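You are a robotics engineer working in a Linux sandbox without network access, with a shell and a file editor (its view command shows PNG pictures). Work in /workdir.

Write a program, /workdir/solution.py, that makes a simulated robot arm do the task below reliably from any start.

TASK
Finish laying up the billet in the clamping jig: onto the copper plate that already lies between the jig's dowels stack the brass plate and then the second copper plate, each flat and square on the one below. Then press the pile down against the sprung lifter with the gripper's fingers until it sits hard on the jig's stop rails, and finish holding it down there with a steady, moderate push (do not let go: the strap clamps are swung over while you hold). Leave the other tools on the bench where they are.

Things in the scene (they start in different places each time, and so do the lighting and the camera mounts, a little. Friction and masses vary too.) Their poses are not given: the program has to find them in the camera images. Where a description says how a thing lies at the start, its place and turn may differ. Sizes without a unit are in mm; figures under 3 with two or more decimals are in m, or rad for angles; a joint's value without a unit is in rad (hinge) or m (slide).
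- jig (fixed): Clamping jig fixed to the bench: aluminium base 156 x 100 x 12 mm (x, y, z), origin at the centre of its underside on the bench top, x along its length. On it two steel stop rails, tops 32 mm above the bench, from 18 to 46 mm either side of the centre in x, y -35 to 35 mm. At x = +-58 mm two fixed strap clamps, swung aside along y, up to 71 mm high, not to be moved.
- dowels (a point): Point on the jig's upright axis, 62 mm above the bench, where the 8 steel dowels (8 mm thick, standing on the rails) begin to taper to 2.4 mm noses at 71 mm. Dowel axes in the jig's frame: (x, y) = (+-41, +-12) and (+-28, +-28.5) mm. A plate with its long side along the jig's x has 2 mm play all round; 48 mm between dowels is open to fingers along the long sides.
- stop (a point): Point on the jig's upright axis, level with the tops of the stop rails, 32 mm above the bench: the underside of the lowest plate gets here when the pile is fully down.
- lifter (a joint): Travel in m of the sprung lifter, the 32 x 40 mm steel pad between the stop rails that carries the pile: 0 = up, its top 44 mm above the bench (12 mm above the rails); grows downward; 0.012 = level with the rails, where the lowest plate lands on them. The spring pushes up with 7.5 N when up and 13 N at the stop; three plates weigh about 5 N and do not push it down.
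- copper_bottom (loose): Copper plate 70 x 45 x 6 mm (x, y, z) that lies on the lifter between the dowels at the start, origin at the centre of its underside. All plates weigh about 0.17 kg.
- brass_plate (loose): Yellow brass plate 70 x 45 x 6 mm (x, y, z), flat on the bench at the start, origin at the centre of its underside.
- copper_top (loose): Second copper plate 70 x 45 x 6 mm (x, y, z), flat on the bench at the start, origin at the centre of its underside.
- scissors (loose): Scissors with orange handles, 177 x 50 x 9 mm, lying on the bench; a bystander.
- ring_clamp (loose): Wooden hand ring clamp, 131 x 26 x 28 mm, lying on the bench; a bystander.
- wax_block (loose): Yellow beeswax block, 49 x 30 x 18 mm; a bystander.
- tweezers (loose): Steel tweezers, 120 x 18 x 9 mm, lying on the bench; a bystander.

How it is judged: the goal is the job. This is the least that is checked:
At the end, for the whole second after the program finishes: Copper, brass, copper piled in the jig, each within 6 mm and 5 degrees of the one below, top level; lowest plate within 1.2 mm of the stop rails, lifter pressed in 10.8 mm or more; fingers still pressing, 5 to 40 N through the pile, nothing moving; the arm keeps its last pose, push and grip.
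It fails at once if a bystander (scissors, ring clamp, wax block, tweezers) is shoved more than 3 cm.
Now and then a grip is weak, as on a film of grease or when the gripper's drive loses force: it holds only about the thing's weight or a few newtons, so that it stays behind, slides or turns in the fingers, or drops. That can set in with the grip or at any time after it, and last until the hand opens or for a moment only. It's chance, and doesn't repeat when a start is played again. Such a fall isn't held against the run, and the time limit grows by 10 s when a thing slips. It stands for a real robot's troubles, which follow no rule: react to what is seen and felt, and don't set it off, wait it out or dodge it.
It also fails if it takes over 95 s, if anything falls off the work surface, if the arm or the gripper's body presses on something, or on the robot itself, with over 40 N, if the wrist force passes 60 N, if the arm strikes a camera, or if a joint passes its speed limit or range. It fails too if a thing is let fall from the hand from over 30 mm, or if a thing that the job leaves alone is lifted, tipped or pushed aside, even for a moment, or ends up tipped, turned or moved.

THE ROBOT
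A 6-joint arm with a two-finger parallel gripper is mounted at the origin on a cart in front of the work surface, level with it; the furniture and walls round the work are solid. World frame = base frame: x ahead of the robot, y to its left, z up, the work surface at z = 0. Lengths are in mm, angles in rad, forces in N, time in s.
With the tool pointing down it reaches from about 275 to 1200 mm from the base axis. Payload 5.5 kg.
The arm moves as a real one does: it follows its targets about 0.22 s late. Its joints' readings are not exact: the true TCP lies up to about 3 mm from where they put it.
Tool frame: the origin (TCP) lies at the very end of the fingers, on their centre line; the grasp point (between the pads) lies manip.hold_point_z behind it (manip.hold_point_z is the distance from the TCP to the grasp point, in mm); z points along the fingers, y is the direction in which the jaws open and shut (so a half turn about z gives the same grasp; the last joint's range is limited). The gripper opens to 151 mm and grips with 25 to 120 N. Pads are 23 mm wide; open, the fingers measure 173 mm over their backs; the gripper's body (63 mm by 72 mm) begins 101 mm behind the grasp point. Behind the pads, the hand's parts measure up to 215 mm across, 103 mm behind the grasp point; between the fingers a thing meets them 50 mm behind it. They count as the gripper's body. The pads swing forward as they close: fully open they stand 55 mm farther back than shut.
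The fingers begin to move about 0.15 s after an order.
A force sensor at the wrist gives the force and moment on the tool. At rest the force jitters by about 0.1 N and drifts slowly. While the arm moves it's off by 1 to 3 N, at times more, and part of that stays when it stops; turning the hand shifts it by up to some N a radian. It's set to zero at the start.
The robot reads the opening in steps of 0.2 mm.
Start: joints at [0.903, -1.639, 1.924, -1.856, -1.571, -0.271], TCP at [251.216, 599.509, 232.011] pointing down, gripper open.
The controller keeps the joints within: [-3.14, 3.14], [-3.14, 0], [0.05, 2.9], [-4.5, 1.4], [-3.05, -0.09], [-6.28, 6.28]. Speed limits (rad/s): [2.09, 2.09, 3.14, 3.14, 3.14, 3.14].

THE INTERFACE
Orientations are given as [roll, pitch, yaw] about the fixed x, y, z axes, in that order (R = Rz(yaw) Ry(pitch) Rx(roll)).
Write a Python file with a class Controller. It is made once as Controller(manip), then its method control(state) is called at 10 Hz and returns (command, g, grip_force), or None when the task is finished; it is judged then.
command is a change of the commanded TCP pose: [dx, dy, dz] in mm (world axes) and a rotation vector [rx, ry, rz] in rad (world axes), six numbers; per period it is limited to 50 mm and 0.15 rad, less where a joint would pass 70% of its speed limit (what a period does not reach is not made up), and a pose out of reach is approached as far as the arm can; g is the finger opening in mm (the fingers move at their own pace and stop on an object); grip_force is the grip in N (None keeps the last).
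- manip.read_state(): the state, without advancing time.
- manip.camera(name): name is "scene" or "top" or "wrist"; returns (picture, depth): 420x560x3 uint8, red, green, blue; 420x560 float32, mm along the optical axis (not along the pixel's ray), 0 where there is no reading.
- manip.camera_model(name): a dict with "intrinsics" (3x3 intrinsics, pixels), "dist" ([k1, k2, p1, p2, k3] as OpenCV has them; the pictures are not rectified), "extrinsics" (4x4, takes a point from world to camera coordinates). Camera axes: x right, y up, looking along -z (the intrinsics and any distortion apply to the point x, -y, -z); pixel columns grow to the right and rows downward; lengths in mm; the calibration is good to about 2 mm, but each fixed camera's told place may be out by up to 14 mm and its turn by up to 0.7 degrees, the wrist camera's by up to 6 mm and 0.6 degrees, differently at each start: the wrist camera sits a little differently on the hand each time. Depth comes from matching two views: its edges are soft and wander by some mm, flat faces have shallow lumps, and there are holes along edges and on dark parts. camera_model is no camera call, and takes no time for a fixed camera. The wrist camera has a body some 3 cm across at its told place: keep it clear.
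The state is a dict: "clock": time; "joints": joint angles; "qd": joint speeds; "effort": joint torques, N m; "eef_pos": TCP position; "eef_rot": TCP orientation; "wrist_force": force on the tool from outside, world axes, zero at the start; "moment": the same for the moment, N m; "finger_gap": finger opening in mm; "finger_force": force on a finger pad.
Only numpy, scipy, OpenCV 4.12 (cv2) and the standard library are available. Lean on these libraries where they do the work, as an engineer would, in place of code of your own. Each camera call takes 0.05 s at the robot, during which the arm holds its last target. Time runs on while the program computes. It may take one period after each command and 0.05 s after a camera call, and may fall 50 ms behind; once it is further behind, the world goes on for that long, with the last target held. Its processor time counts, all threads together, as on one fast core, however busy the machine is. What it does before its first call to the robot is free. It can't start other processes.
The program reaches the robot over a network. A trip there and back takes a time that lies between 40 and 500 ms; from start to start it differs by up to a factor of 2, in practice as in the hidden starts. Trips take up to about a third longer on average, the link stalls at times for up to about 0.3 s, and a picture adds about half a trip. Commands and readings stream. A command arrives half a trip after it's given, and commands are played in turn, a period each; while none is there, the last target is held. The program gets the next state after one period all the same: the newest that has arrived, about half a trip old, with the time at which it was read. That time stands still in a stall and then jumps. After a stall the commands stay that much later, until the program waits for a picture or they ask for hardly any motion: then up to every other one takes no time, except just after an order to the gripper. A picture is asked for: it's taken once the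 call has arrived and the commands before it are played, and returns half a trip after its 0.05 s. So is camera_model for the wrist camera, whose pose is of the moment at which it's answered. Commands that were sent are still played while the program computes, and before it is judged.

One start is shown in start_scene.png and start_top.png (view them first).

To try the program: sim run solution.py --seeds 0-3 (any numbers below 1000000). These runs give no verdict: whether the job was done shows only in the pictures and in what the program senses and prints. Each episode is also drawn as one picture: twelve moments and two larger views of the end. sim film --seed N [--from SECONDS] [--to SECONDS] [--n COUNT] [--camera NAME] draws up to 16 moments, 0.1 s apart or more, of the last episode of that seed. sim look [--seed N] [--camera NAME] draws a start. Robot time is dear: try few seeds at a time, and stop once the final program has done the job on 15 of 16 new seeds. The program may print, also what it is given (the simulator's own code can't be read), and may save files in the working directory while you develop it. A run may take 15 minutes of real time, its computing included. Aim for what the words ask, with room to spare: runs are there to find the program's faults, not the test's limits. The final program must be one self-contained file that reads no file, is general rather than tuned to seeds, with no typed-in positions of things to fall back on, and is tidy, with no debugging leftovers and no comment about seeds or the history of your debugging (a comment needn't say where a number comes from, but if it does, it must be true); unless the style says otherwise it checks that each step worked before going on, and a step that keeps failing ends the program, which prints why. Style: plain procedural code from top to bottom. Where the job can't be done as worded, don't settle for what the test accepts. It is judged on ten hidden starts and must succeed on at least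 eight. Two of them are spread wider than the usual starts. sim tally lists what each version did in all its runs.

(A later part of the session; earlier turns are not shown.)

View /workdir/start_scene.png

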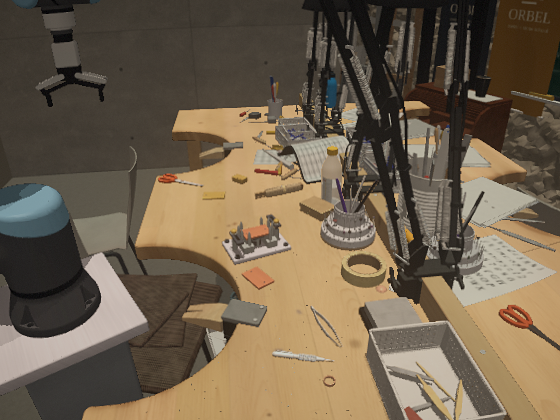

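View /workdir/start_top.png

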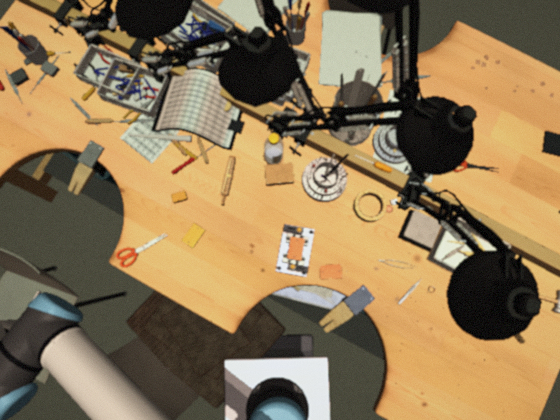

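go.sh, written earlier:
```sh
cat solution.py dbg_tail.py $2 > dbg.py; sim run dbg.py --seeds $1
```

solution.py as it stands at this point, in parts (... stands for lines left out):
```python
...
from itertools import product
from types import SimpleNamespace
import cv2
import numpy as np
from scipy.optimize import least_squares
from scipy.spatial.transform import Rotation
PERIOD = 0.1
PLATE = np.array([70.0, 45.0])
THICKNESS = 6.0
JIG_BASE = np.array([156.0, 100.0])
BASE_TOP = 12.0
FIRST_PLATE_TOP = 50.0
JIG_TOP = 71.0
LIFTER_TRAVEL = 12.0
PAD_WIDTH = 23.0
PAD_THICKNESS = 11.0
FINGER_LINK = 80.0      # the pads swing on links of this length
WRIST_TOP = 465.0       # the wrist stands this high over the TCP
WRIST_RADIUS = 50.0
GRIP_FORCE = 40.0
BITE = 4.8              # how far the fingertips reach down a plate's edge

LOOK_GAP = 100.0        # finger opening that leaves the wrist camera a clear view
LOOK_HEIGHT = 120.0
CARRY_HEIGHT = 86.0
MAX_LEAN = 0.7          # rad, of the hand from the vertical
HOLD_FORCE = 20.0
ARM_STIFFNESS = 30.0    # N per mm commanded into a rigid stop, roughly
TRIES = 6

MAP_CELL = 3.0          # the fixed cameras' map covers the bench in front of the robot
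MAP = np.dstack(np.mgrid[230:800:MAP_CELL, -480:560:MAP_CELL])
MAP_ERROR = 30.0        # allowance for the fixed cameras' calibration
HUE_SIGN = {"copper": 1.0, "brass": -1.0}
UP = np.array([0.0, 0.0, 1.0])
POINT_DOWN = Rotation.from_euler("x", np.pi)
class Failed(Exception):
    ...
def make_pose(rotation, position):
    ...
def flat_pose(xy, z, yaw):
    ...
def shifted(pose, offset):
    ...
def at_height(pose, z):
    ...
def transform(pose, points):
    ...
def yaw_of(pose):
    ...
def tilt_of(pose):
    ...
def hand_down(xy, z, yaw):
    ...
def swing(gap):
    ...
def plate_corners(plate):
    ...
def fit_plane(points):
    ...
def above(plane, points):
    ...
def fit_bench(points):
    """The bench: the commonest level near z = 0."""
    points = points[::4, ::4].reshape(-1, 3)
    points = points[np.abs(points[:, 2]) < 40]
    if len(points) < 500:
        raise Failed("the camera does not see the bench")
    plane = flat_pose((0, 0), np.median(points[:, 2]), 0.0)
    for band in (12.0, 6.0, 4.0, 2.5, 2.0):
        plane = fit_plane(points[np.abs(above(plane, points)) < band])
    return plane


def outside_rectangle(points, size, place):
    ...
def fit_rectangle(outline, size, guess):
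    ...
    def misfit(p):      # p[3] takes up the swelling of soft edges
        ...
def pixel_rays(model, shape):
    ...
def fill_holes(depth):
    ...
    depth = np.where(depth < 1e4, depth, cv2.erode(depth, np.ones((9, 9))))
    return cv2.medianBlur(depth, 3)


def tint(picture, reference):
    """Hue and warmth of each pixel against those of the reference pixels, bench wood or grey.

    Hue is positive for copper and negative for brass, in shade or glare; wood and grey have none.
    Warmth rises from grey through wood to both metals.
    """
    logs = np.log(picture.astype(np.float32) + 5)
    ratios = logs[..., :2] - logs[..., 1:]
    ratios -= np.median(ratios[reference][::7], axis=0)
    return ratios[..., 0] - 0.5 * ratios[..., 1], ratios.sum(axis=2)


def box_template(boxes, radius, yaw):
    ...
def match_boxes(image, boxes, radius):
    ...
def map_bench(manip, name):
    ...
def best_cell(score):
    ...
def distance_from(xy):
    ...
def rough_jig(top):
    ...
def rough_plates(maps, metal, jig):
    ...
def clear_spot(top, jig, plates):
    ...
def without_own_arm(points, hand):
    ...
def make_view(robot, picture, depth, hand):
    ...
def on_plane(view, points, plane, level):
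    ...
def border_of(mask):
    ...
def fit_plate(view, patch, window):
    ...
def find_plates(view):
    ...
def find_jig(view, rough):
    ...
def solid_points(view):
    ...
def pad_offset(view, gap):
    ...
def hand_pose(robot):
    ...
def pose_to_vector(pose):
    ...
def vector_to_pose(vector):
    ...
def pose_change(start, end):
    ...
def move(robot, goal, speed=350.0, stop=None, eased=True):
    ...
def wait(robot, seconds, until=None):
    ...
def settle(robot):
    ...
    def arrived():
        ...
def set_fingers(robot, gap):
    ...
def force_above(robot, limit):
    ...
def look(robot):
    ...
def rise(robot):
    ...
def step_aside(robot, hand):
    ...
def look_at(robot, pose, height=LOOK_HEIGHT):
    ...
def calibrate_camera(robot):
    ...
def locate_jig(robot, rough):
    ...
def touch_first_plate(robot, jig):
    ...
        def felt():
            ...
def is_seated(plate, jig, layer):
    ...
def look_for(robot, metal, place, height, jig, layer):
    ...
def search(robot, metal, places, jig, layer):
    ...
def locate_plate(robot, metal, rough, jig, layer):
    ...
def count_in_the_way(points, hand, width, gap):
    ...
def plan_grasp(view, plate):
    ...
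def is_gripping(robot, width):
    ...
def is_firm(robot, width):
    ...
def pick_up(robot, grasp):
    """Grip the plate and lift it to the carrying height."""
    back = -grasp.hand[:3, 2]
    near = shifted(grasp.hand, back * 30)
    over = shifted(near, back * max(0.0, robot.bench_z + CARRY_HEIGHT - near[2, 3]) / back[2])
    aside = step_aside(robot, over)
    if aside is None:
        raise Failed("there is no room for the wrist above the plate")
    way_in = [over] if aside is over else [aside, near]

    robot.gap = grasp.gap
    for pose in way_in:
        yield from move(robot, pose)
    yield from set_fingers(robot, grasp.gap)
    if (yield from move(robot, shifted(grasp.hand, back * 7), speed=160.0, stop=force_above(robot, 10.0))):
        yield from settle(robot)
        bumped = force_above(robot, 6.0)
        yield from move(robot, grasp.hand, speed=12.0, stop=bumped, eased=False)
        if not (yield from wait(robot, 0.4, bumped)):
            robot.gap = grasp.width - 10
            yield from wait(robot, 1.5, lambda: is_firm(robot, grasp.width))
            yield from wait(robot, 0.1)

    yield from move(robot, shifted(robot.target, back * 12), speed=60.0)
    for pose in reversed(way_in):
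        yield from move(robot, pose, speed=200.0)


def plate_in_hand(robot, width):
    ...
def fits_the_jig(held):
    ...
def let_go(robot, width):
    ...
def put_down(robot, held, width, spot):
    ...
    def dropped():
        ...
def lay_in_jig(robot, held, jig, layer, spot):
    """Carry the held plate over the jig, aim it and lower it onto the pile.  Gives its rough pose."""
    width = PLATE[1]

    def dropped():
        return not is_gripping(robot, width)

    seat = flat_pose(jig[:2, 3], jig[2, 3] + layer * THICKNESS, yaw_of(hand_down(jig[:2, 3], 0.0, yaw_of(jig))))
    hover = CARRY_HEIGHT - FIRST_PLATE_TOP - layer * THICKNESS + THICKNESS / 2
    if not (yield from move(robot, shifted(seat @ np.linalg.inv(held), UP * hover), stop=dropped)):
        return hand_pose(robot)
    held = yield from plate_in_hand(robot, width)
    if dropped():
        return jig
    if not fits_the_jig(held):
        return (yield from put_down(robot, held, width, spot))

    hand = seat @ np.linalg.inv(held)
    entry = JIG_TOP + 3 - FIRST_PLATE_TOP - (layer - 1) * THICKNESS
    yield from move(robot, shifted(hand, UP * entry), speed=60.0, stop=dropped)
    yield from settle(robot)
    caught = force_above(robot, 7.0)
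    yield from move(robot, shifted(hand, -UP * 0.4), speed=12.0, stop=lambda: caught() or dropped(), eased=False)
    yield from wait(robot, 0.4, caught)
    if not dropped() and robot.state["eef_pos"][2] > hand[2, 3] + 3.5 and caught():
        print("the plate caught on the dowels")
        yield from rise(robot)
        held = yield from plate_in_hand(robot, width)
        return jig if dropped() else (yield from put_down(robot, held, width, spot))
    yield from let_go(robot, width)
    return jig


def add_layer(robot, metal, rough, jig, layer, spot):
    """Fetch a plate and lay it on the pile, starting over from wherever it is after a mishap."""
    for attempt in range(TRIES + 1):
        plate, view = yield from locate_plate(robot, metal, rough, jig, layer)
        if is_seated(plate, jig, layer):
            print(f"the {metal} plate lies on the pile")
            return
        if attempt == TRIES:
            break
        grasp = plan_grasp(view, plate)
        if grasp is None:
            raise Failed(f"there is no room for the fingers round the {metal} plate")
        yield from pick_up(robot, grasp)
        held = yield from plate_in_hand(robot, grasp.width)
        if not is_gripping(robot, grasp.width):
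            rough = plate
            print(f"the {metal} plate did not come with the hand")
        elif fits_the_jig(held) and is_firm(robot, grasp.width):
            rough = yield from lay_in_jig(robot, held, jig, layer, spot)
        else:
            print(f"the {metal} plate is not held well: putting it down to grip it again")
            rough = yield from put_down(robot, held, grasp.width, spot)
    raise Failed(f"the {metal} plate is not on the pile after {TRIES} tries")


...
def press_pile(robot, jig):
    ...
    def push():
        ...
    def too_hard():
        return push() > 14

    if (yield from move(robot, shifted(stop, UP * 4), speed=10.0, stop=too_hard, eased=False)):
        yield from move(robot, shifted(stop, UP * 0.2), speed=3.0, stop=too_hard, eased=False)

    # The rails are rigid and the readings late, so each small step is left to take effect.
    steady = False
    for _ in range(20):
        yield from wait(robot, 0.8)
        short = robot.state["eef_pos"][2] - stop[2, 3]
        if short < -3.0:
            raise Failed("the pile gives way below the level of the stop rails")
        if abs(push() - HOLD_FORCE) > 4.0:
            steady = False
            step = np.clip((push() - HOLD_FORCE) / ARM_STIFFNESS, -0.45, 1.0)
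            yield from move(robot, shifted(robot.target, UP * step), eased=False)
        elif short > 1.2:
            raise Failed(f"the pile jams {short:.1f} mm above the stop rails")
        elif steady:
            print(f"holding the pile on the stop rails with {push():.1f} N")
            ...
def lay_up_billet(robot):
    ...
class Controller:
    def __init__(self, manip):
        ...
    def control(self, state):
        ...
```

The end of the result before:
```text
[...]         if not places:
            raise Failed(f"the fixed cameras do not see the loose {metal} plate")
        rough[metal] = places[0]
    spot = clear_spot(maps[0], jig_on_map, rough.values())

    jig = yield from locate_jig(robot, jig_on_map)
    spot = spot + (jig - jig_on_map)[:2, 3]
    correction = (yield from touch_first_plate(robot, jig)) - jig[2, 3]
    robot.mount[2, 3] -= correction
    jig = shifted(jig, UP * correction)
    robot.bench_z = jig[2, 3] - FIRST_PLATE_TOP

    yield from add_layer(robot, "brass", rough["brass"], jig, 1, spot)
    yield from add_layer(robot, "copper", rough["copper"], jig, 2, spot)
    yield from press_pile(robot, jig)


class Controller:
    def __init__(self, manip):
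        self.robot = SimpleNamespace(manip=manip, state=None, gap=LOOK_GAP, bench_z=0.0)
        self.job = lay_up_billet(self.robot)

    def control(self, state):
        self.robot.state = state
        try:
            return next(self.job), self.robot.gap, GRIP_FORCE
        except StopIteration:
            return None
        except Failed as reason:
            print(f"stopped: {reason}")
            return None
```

```bash
cd /workdir; python3 - <<'E'
s=open('solution.py').read()
def rep(a,b):
    global s
    assert s.count(a)==1,a
    s=s.replace(a,b)
rep("HOLD_FORCE = 20.0","HOLD_FORCE = 22.0")
rep("wood and grey have none.","wood and grey have little.")
rep("The bench: the commonest level near z = 0.","The plane of the bench, on which most points near z = 0 lie.")
rep("""    over = shifted(near, back * max(0.0, robot.bench_z + CARRY_HEIGHT - near[2, 3]) / back[2])
""","""    carry_z = robot.bench_z + CARRY_HEIGHT + PLATE[0] / 2 * np.hypot(back[0], back[1])
    over = shifted(near, back * max(0.0, carry_z - near[2, 3]) / back[2])
""")
rep("""    seat = flat_pose(jig[:2, 3], jig[2, 3] + layer * THICKNESS, yaw_of(hand_down(jig[:2, 3], 0.0, yaw_of(jig))))
    hover = CARRY_HEIGHT - FIRST_PLATE_TOP - layer * THICKNESS + THICKNESS / 2
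    if not (yield from move(robot, shifted(seat @ np.linalg.inv(held), UP * hover), stop=dropped)):
""","""    yaw = yaw_of(hand_down(jig[:2, 3], 0.0, yaw_of(jig)))
    seat = flat_pose(jig[:2, 3], jig[2, 3] + layer * THICKNESS, yaw)
    hover = at_height(seat, robot.bench_z + JIG_TOP + THICKNESS + 12)
    if not (yield from move(robot, hover @ np.linalg.inv(held), stop=dropped)):
        print("the plate slipped on the way to the jig")
""")
rep("""    if dropped():
        return jig
""","""    if dropped():
        print("the plate slipped near the jig")
        return jig
""")
rep("""    entry = JIG_TOP + 3 - FIRST_PLATE_TOP - (layer - 1) * THICKNESS
    yield from move(robot, shifted(hand, UP * entry), speed=60.0, stop=dropped)
""","""    entry = at_height(seat, robot.bench_z + JIG_TOP + THICKNESS + 3)
    yield from move(robot, entry @ np.linalg.inv(held), speed=60.0, stop=dropped)
""")
rep("""    yield from move(robot, shifted(hand, -UP * 0.4), speed=12.0, stop=lambda: caught() or dropped(), eased=False)
""","""    yield from move(robot, shifted(hand, -UP * 0.4), speed=12.0, eased=False,
                    stop=lambda: caught() or dropped())
""")
rep("""            print(f"the {metal} plate lies on the pile")
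""","""            print(f"the {metal} plate lies on the pile, {np.hypot(*(plate - jig)[:2, 3]):.1f} mm off centre "
                  f"and {tilt_of(plate):.1f} degrees off level")
""")
rep("""with {push():.1f} N")""","""with {push():.1f} N "
                  f"({short:+.1f} mm from where they were expected)")""")
open('solution.py','w').write(s)
E
awk 'length>112' solution.py; sim run solution.py --seeds 5000-5007
```

```text
seed 5000: ran (50.53 s, 0.47 s of it while the program computed)
  peaks (forces smoothed over 0.04 s; joint_speed as a share of its limit): {'wrist_N': 18.57, 'joint_speed': 0.59}
  printed:
    the brass plate lies on the pile, 0.2 mm off centre and 0.1 degrees off level
    the copper plate lies on the pile, 0.5 mm off centre and 0.4 degrees off level
    holding the pile on the stop rails with 18.2 N (-0.4 mm from where they were expected)
seed 5001: ran (51.71 s, 0.47 s of it while the program computed)
  peaks (forces smoothed over 0.04 s; joint_speed as a share of its limit): {'wrist_N': 20.33, 'joint_speed': 0.58}
  printed:
    the brass plate lies on the pile, 0.5 mm off centre and 0.3 degrees off level
    the copper plate lies on the pile, 0.8 mm off centre and 0.1 degrees off level
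    holding the pile on the stop rails with 19.7 N (-0.4 mm from where they were expected)
seed 5002: ran (51.38 s, 0.53 s of it while the program computed)
  peaks (forces smoothed over 0.04 s; joint_speed as a share of its limit): {'wrist_N': 19.4, 'joint_speed': 0.6}
  printed:
    the brass plate lies on the pile, 0.1 mm off centre and 0.3 degrees off level
    the copper plate lies on the pile, 0.6 mm off centre and 0.2 degrees off level
    holding the pile on the stop rails with 18.9 N (-0.1 mm from where they were expected)
seed 5003: ran (66.88 s, 0.53 s of it while the program computed)
  peaks (forces smoothed over 0.04 s; joint_speed as a share of its limit): {'wrist_N': 18.61, 'joint_speed': 0.6}
  printed:
    the brass plate lies on the pile, 0.1 mm off centre and 0.1 degrees off level
    the copper plate is not held well: putting it down to grip it again
    the copper plate lies on the pile, 0.1 mm off centre and 0.2 degrees off level
    holding the pile on the stop rails with 18.2 N (-0.3 mm from where they were expected)
seed 5004: ran (61.31 s, 0.42 s of it while the program computed)
  peaks (forces smoothed over 0.04 s; joint_speed as a share of its limit): {'wrist_N': 20.15, 'joint_speed': 0.59}
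  printed:
    the brass plate did not come with the hand
    the brass plate lies on the pile, 0.3 mm off centre and 0.2 degrees off level
    the copper plate lies on the pile, 0.7 mm off centre and 0.1 degrees off level
    holding the pile on the stop rails with 19.8 N (-0.4 mm from where they were expected)
seed 5005: ran (52.87 s, 0.47 s of it while the program computed)
  peaks (forces smoothed over 0.04 s; joint_speed as a share of its limit): {'wrist_N': 19.65, 'joint_speed': 0.59}
  printed:
    the brass plate lies on the pile, 0.6 mm off centre and 0.1 degrees off level
    the copper plate lies on the pile, 0.5 mm off centre and 0.2 degrees off level
    holding the pile on the stop rails with 18.9 N (-0.2 mm from where they were expected)
seed 5006: ran (56.61 s, 0.49 s of it while the program computed)
  peaks (forces smoothed over 0.04 s; joint_speed as a share of its limit): {'wrist_N': 19.82, 'joint_speed': 0.58}
  printed:
    the brass plate lies on the pile, 0.5 mm off centre and 0.3 degrees off level
    the copper plate lies on the pile, 0.7 mm off centre and 0.1 degrees off level
    holding the pile on the stop rails with 19.6 N (-0.2 mm from where they were expected)
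seed 5007: ran (53.58 s, 0.45 s of it while the program computed)
  peaks (forces smoothed over 0.04 s; joint_speed as a share of its limit): {'wrist_N': 19.01, 'joint_speed': 0.6}
  printed:
    the brass plate lies on the pile, 0.2 mm off centre and 0.0 degrees off level
    the copper plate lies on the pile, 0.3 mm off centre and 0.1 degrees off level
    holding the pile on the stop rails with 18.3 N (-0.4 mm from where they were expected)
seed 5000 drawn, picture: /workdir/pics/film_139_5000.png
seed 5001 drawn, picture: /workdir/pics/film_139_5001.png
seed 5002 drawn, picture: /workdir/pics/film_139_5002.png
seed 5003 drawn, picture: /workdir/pics/film_139_5003.png
seed 5004 drawn, picture: /workdir/pics/film_139_5004.png
seed 5005 drawn, picture: /workdir/pics/film_139_5005.png
seed 5006 drawn, picture: /workdir/pics/film_139_5006.png
seed 5007 drawn, picture: /workdir/pics/film_139_5007.png
8 run
```

```bash
cd /workdir; sim run solution.py --seeds 5008-5015
```

View /workdir/pics/film_139_5003.png

```text
seed 5008: ran (54.57 s, 0.47 s of it while the program computed)
  peaks (forces smoothed over 0.04 s; joint_speed as a share of its limit): {'wrist_N': 20.23, 'joint_speed': 0.61}
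  printed:
    the brass plate lies on the pile, 0.8 mm off centre and 0.0 degrees off level
    the copper plate lies on the pile, 0.4 mm off centre and 0.1 degrees off level
    holding the pile on the stop rails with 19.9 N (-0.3 mm from where they were expected)
seed 5009: ran (52.48 s, 0.48 s of it while the program computed)
  peaks (forces smoothed over 0.04 s; joint_speed as a share of its limit): {'wrist_N': 19.37, 'joint_speed': 0.6}
  printed:
    the brass plate lies on the pile, 0.4 mm off centre and 0.1 degrees off level
    the copper plate lies on the pile, 0.7 mm off centre and 0.1 degrees off level
    holding the pile on the stop rails with 18.8 N (-0.3 mm from where they were expected)
seed 5010: ran (55.65 s, 0.47 s of it while the program computed)
  peaks (forces smoothed over 0.04 s; joint_speed as a share of its limit): {'wrist_N': 19.33, 'joint_speed': 0.56}
  printed:
    the brass plate lies on the pile, 0.2 mm off centre and 0.2 degrees off level
    the copper plate lies on the pile, 0.5 mm off centre and 0.3 degrees off level
    holding the pile on the stop rails with 19.1 N (-0.4 mm from where they were expected)
seed 5011: ran (52.38 s, 0.53 s of it while the program computed)
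  peaks (forces smoothed over 0.04 s; joint_speed as a share of its limit): {'wrist_N': 19.25, 'joint_speed': 0.6}
  printed:
    the brass plate lies on the pile, 0.4 mm off centre and 0.3 degrees off level
    the copper plate lies on the pile, 0.5 mm off centre and 0.2 degrees off level
    holding the pile on the stop rails with 18.5 N (-0.2 mm from where they were expected)
seed 5012: ran (56.33 s, 0.43 s of it while the program computed)
  peaks (forces smoothed over 0.04 s; joint_speed as a share of its limit): {'wrist_N': 20.03, 'joint_speed': 0.61}
  printed:
    the brass plate lies on the pile, 0.6 mm off centre and 0.1 degrees off level
    the copper plate lies on the pile, 0.3 mm off centre and 0.1 degrees off level
    holding the pile on the stop rails with 19.7 N (-0.4 mm from where they were expected)
seed 5013: ran (54.33 s, 0.44 s of it while the program computed)
  peaks (forces smoothed over 0.04 s; joint_speed as a share of its limit): {'wrist_N': 18.68, 'joint_speed': 0.58}
  printed:
    the brass plate lies on the pile, 0.7 mm off centre and 0.2 degrees off level
    the copper plate lies on the pile, 0.5 mm off centre and 0.2 degrees off level
    holding the pile on the stop rails with 18.2 N (-0.4 mm from where they were expected)
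seed 5014: ran (59.69 s, 0.45 s of it while the program computed)
  peaks (forces smoothed over 0.04 s; joint_speed as a share of its limit): {'wrist_N': 18.62, 'joint_speed': 0.63}
  printed:
    the brass plate lies on the pile, 0.1 mm off centre and 0.2 degrees off level
    the copper plate did not come with the hand
    the copper plate lies on the pile, 0.1 mm off centre and 0.2 degrees off level
    holding the pile on the stop rails with 18.4 N (-0.2 mm from where they were expected)
seed 5015: ran (53.26 s, 0.55 s of it while the program computed)
  peaks (forces smoothed over 0.04 s; joint_speed as a share of its limit): {'wrist_N': 20.14, 'joint_speed': 0.58}
  printed:
    the brass plate lies on the pile, 0.6 mm off centre and 0.2 degrees off level
    the copper plate lies on the pile, 0.7 mm off centre and 0.1 degrees off level
    holding the pile on the stop rails with 19.8 N (-0.3 mm from where they were expected)
seed 5008 drawn, picture: /workdir/pics/film_147_5008.png
seed 5009 drawn, picture: /workdir/pics/film_147_5009.png
seed 5010 drawn, picture: /workdir/pics/film_147_5010.png
seed 5011 drawn, picture: /workdir/pics/film_147_5011.png
seed 5012 drawn, picture: /workdir/pics/film_147_5012.png
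seed 5013 drawn, picture: /workdir/pics/film_147_5013.png
seed 5014 drawn, picture: /workdir/pics/film_147_5014.png
seed 5015 drawn, picture: /workdir/pics/film_147_5015.png
8 run
```

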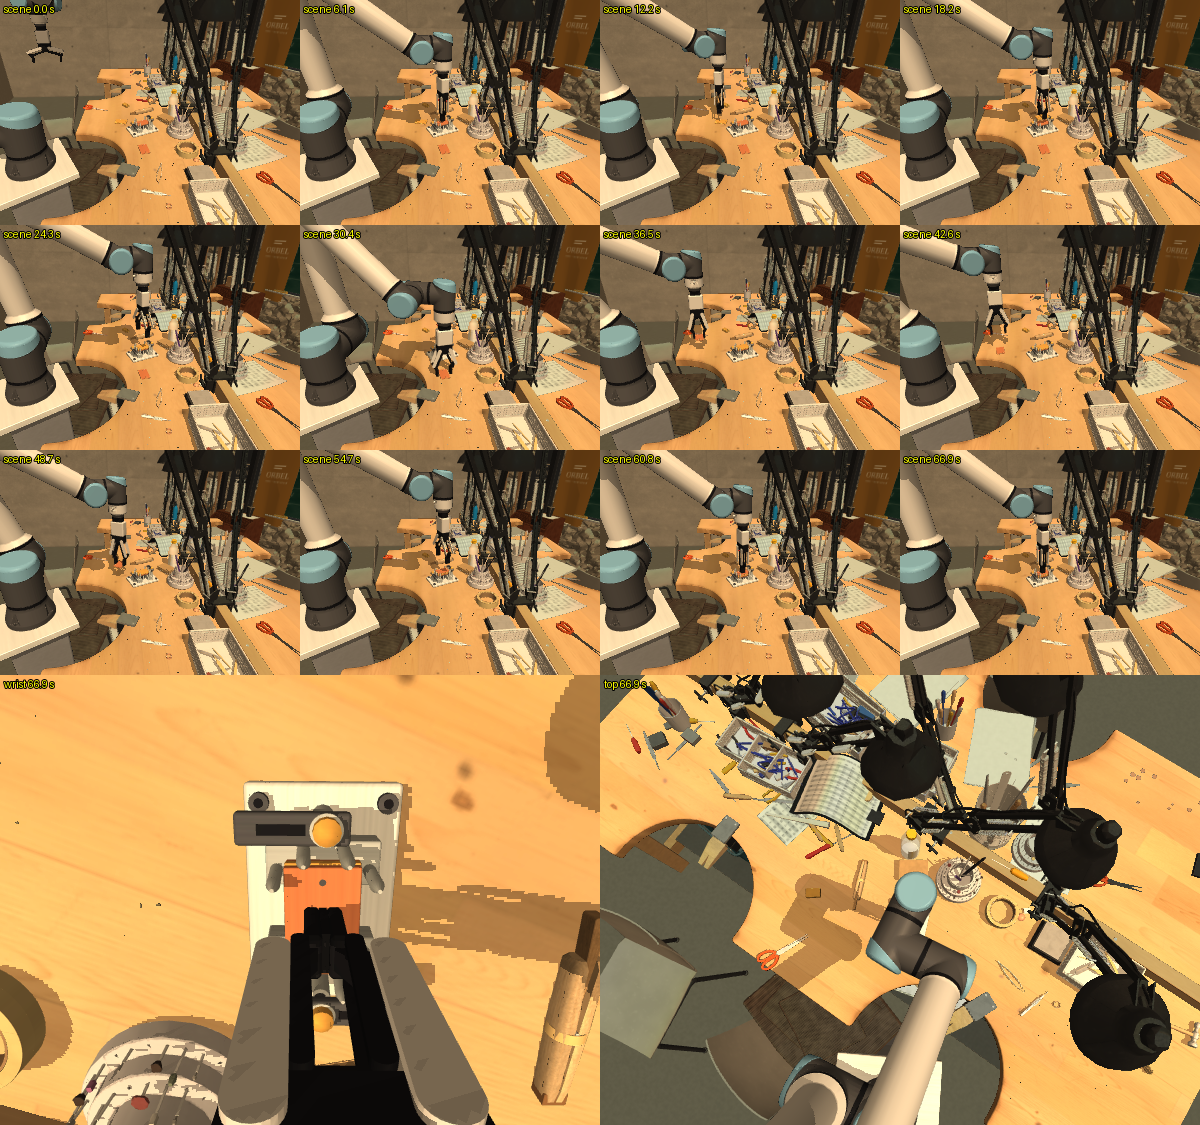

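```bash
cd /workdir; sim film --seed 5003 --from 28.5 --to 36 --n 12 --camera wrist; python3 - <<'E'
import cv2,glob,numpy as np
fs=sorted(glob.glob('pics/film_139_*.png')+glob.glob('pics/film_147_*.png'))
T=[cv2.imread(f)[760:1060,170:490] for f in fs]
cv2.imwrite('d/o.png',np.vstack([np.hstack(T[i:i+4]) for i in range(0,16,4)]))
E
sim tally | tail -30; ls pics | grep part
```

View /workdir/d/o.png

View /workdir/pics/part_3_5003.png

```text
picture: /workdir/pics/part_3_5003.png
version 1, probe.py: 8 runs, on seeds 0-7; peak wrist force 0 N, highest fall 0 mm, largest shift of a thing to be left alone 0 mm
version 2, probe2.py: 1 runs, on seeds 0; peak wrist force 38 N, highest fall 0 mm, largest shift of a thing to be left alone 0 mm
version 3, dbg.py: 4 runs, on seeds 0-3; peak wrist force 19 N, highest fall 8 mm, largest shift of a thing to be left alone 0 mm
version 4, dbg.py: 4 runs, on seeds 10-13; peak wrist force 18 N, highest fall 68 mm, largest shift of a thing to be left alone 0 mm
version 5, probe3.py: 40 runs, on seeds 100-139; peak wrist force 0 N, highest fall 0 mm, largest shift of a thing to be left alone 0 mm
version 6, probe3.py: 60 runs, on seeds 100-159; peak wrist force 0 N, highest fall 0 mm, largest shift of a thing to be left alone 0 mm
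version 7, dbg.py: 4 runs, on seeds 108,113,119,124; peak wrist force 40 N, highest fall 4 mm, largest shift of a thing to be left alone 0 mm
version 8, dbg.py: 4 runs, on seeds 108,113,124,149; peak wrist force 18 N, highest fall 0 mm, largest shift of a thing to be left alone 0 mm
version 9, dbg.py: 4 runs, on seeds 20-23; peak wrist force 19 N, highest fall 13 mm, largest shift of a thing to be left alone 0 mm
version 10, dbg.py: 2 runs, on seeds 31-32; peak wrist force 18 N, highest fall 0 mm, largest shift of a thing to be left alone 0 mm
version 11, solution.py as it stands: 16 runs, on seeds 5000-5015; peak wrist force 20 N, highest fall 0 mm, largest shift of a thing to be left alone 0 mm
part_0_11.png
part_1_108.png
part_2_23.png
part_3_5003.png
```

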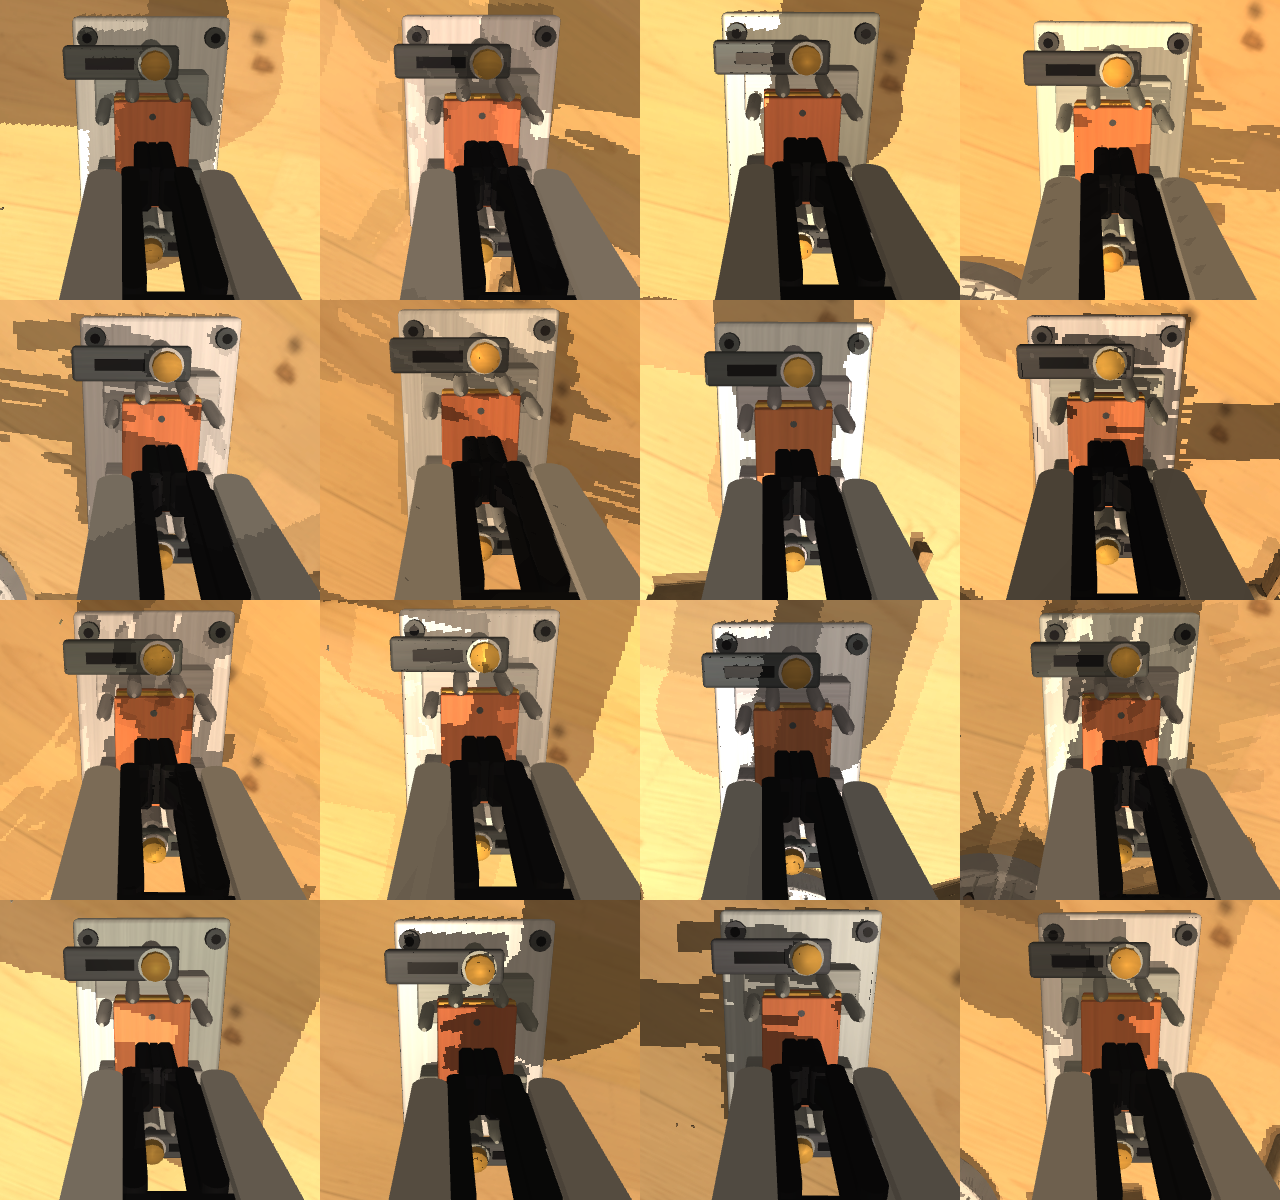

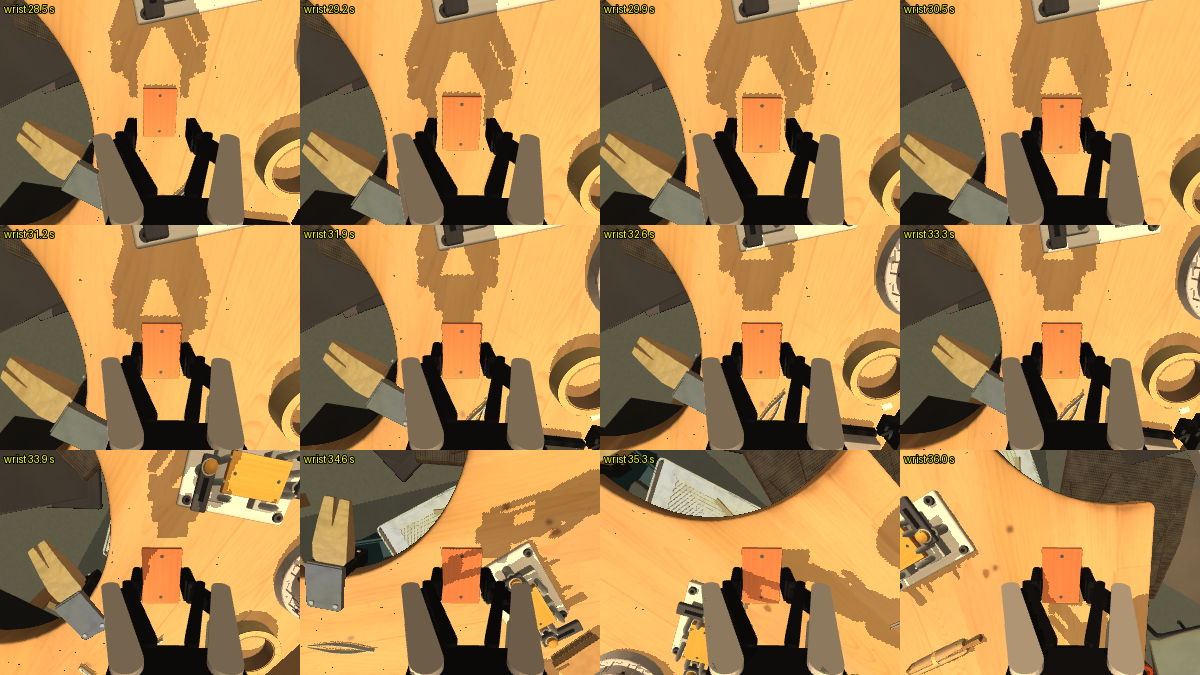

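```bash
cd /workdir; sh go.sh 5003
```

```text
seed 5003: ran (52.83 s, 0.43 s of it while the program computed)
  peaks (forces smoothed over 0.04 s; joint_speed as a share of its limit): {'wrist_N': 20.27, 'joint_speed': 0.6}
  printed:
      3.8 locate_jig [555.93 -31.56  51.16] yaw -8.9 tilt 0.0 mount [ 100.31  -11.18 -223.73] | Fxy 1.9 Fz 2.2
      8.7 touch_first_plate -1.92 | Fxy 0.8 Fz 1.0
     10.8 locate_plate brass [500.57 115.52   5.56] yaw -41.2 tilt 0.4 h 5.94 | Fxy 2.7 Fz 0.0
     15.6 pick_up [500.57 115.52  -2.46] yaw -41.2 tilt 0.0 w 45 gap 57 now 42.4 ff 41 | Fxy 1.6 Fz 8.6
     16.3 plate_in_hand [-0.58 -0.01 -6.82] yaw 1.3 tilt 0.2 | Fxy 1.0 Fz 1.7
     18.2 plate_in_hand [-0.54  0.13 -6.83] yaw 0.9 tilt 0.1 | Fxy 1.4 Fz 0.0
     22.4 lay_in_jig  | Fxy 1.8 Fz 3.5
     23.9 locate_plate brass [555.98 -31.35  55.29] yaw -8.9 tilt 0.3 h 55.79 INJIG [-0.02 -0.22  6.05] yaw -0.0 tilt 0.3 | Fxy 1.0 Fz 1.5
    the brass plate lies on the pile, 0.2 mm off centre and 0.3 degrees off level
     26.9 locate_plate copper [ 461.01 -183.34    5.56] yaw 70.3 tilt 0.4 h 5.81 | Fxy 1.3 Fz 1.0
     31.7 pick_up [ 461.01 -183.34   -2.46] yaw 70.3 tilt 0.0 w 45 gap 57 now 42.4 ff 41 | Fxy 1.3 Fz 8.7
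     32.4 plate_in_hand [-0.48 -0.08 -6.91] yaw 1.7 tilt 0.3 | Fxy 1.1 Fz 1.5
     35.1 plate_in_hand [-0.39  0.13 -6.9 ] yaw 1.3 tilt 0.4 | Fxy 0.8 Fz 0.5
     38.8 lay_in_jig  | Fxy 1.5 Fz 3.5
     40.3 locate_plate copper [555.76 -31.23  61.31] yaw -8.9 tilt 0.4 h 61.82 INJIG [ 0.23 -0.3  12.08] yaw 0.0 tilt 0.4 | Fxy 0.8 Fz 1.2
    the copper plate lies on the pile, 0.4 mm off centre and 0.4 degrees off level
    holding the pile on the stop rails with 19.9 N (-0.4 mm from where they were expected)
     51.4 press_pile dz -0.35 F [-4.64  1.72 20.13] | Fxy 4.6 Fz 20.0
    d/r3144.pkl
seed 5003 drawn, picture: /workdir/pics/film_148_5003.png
1 run
```

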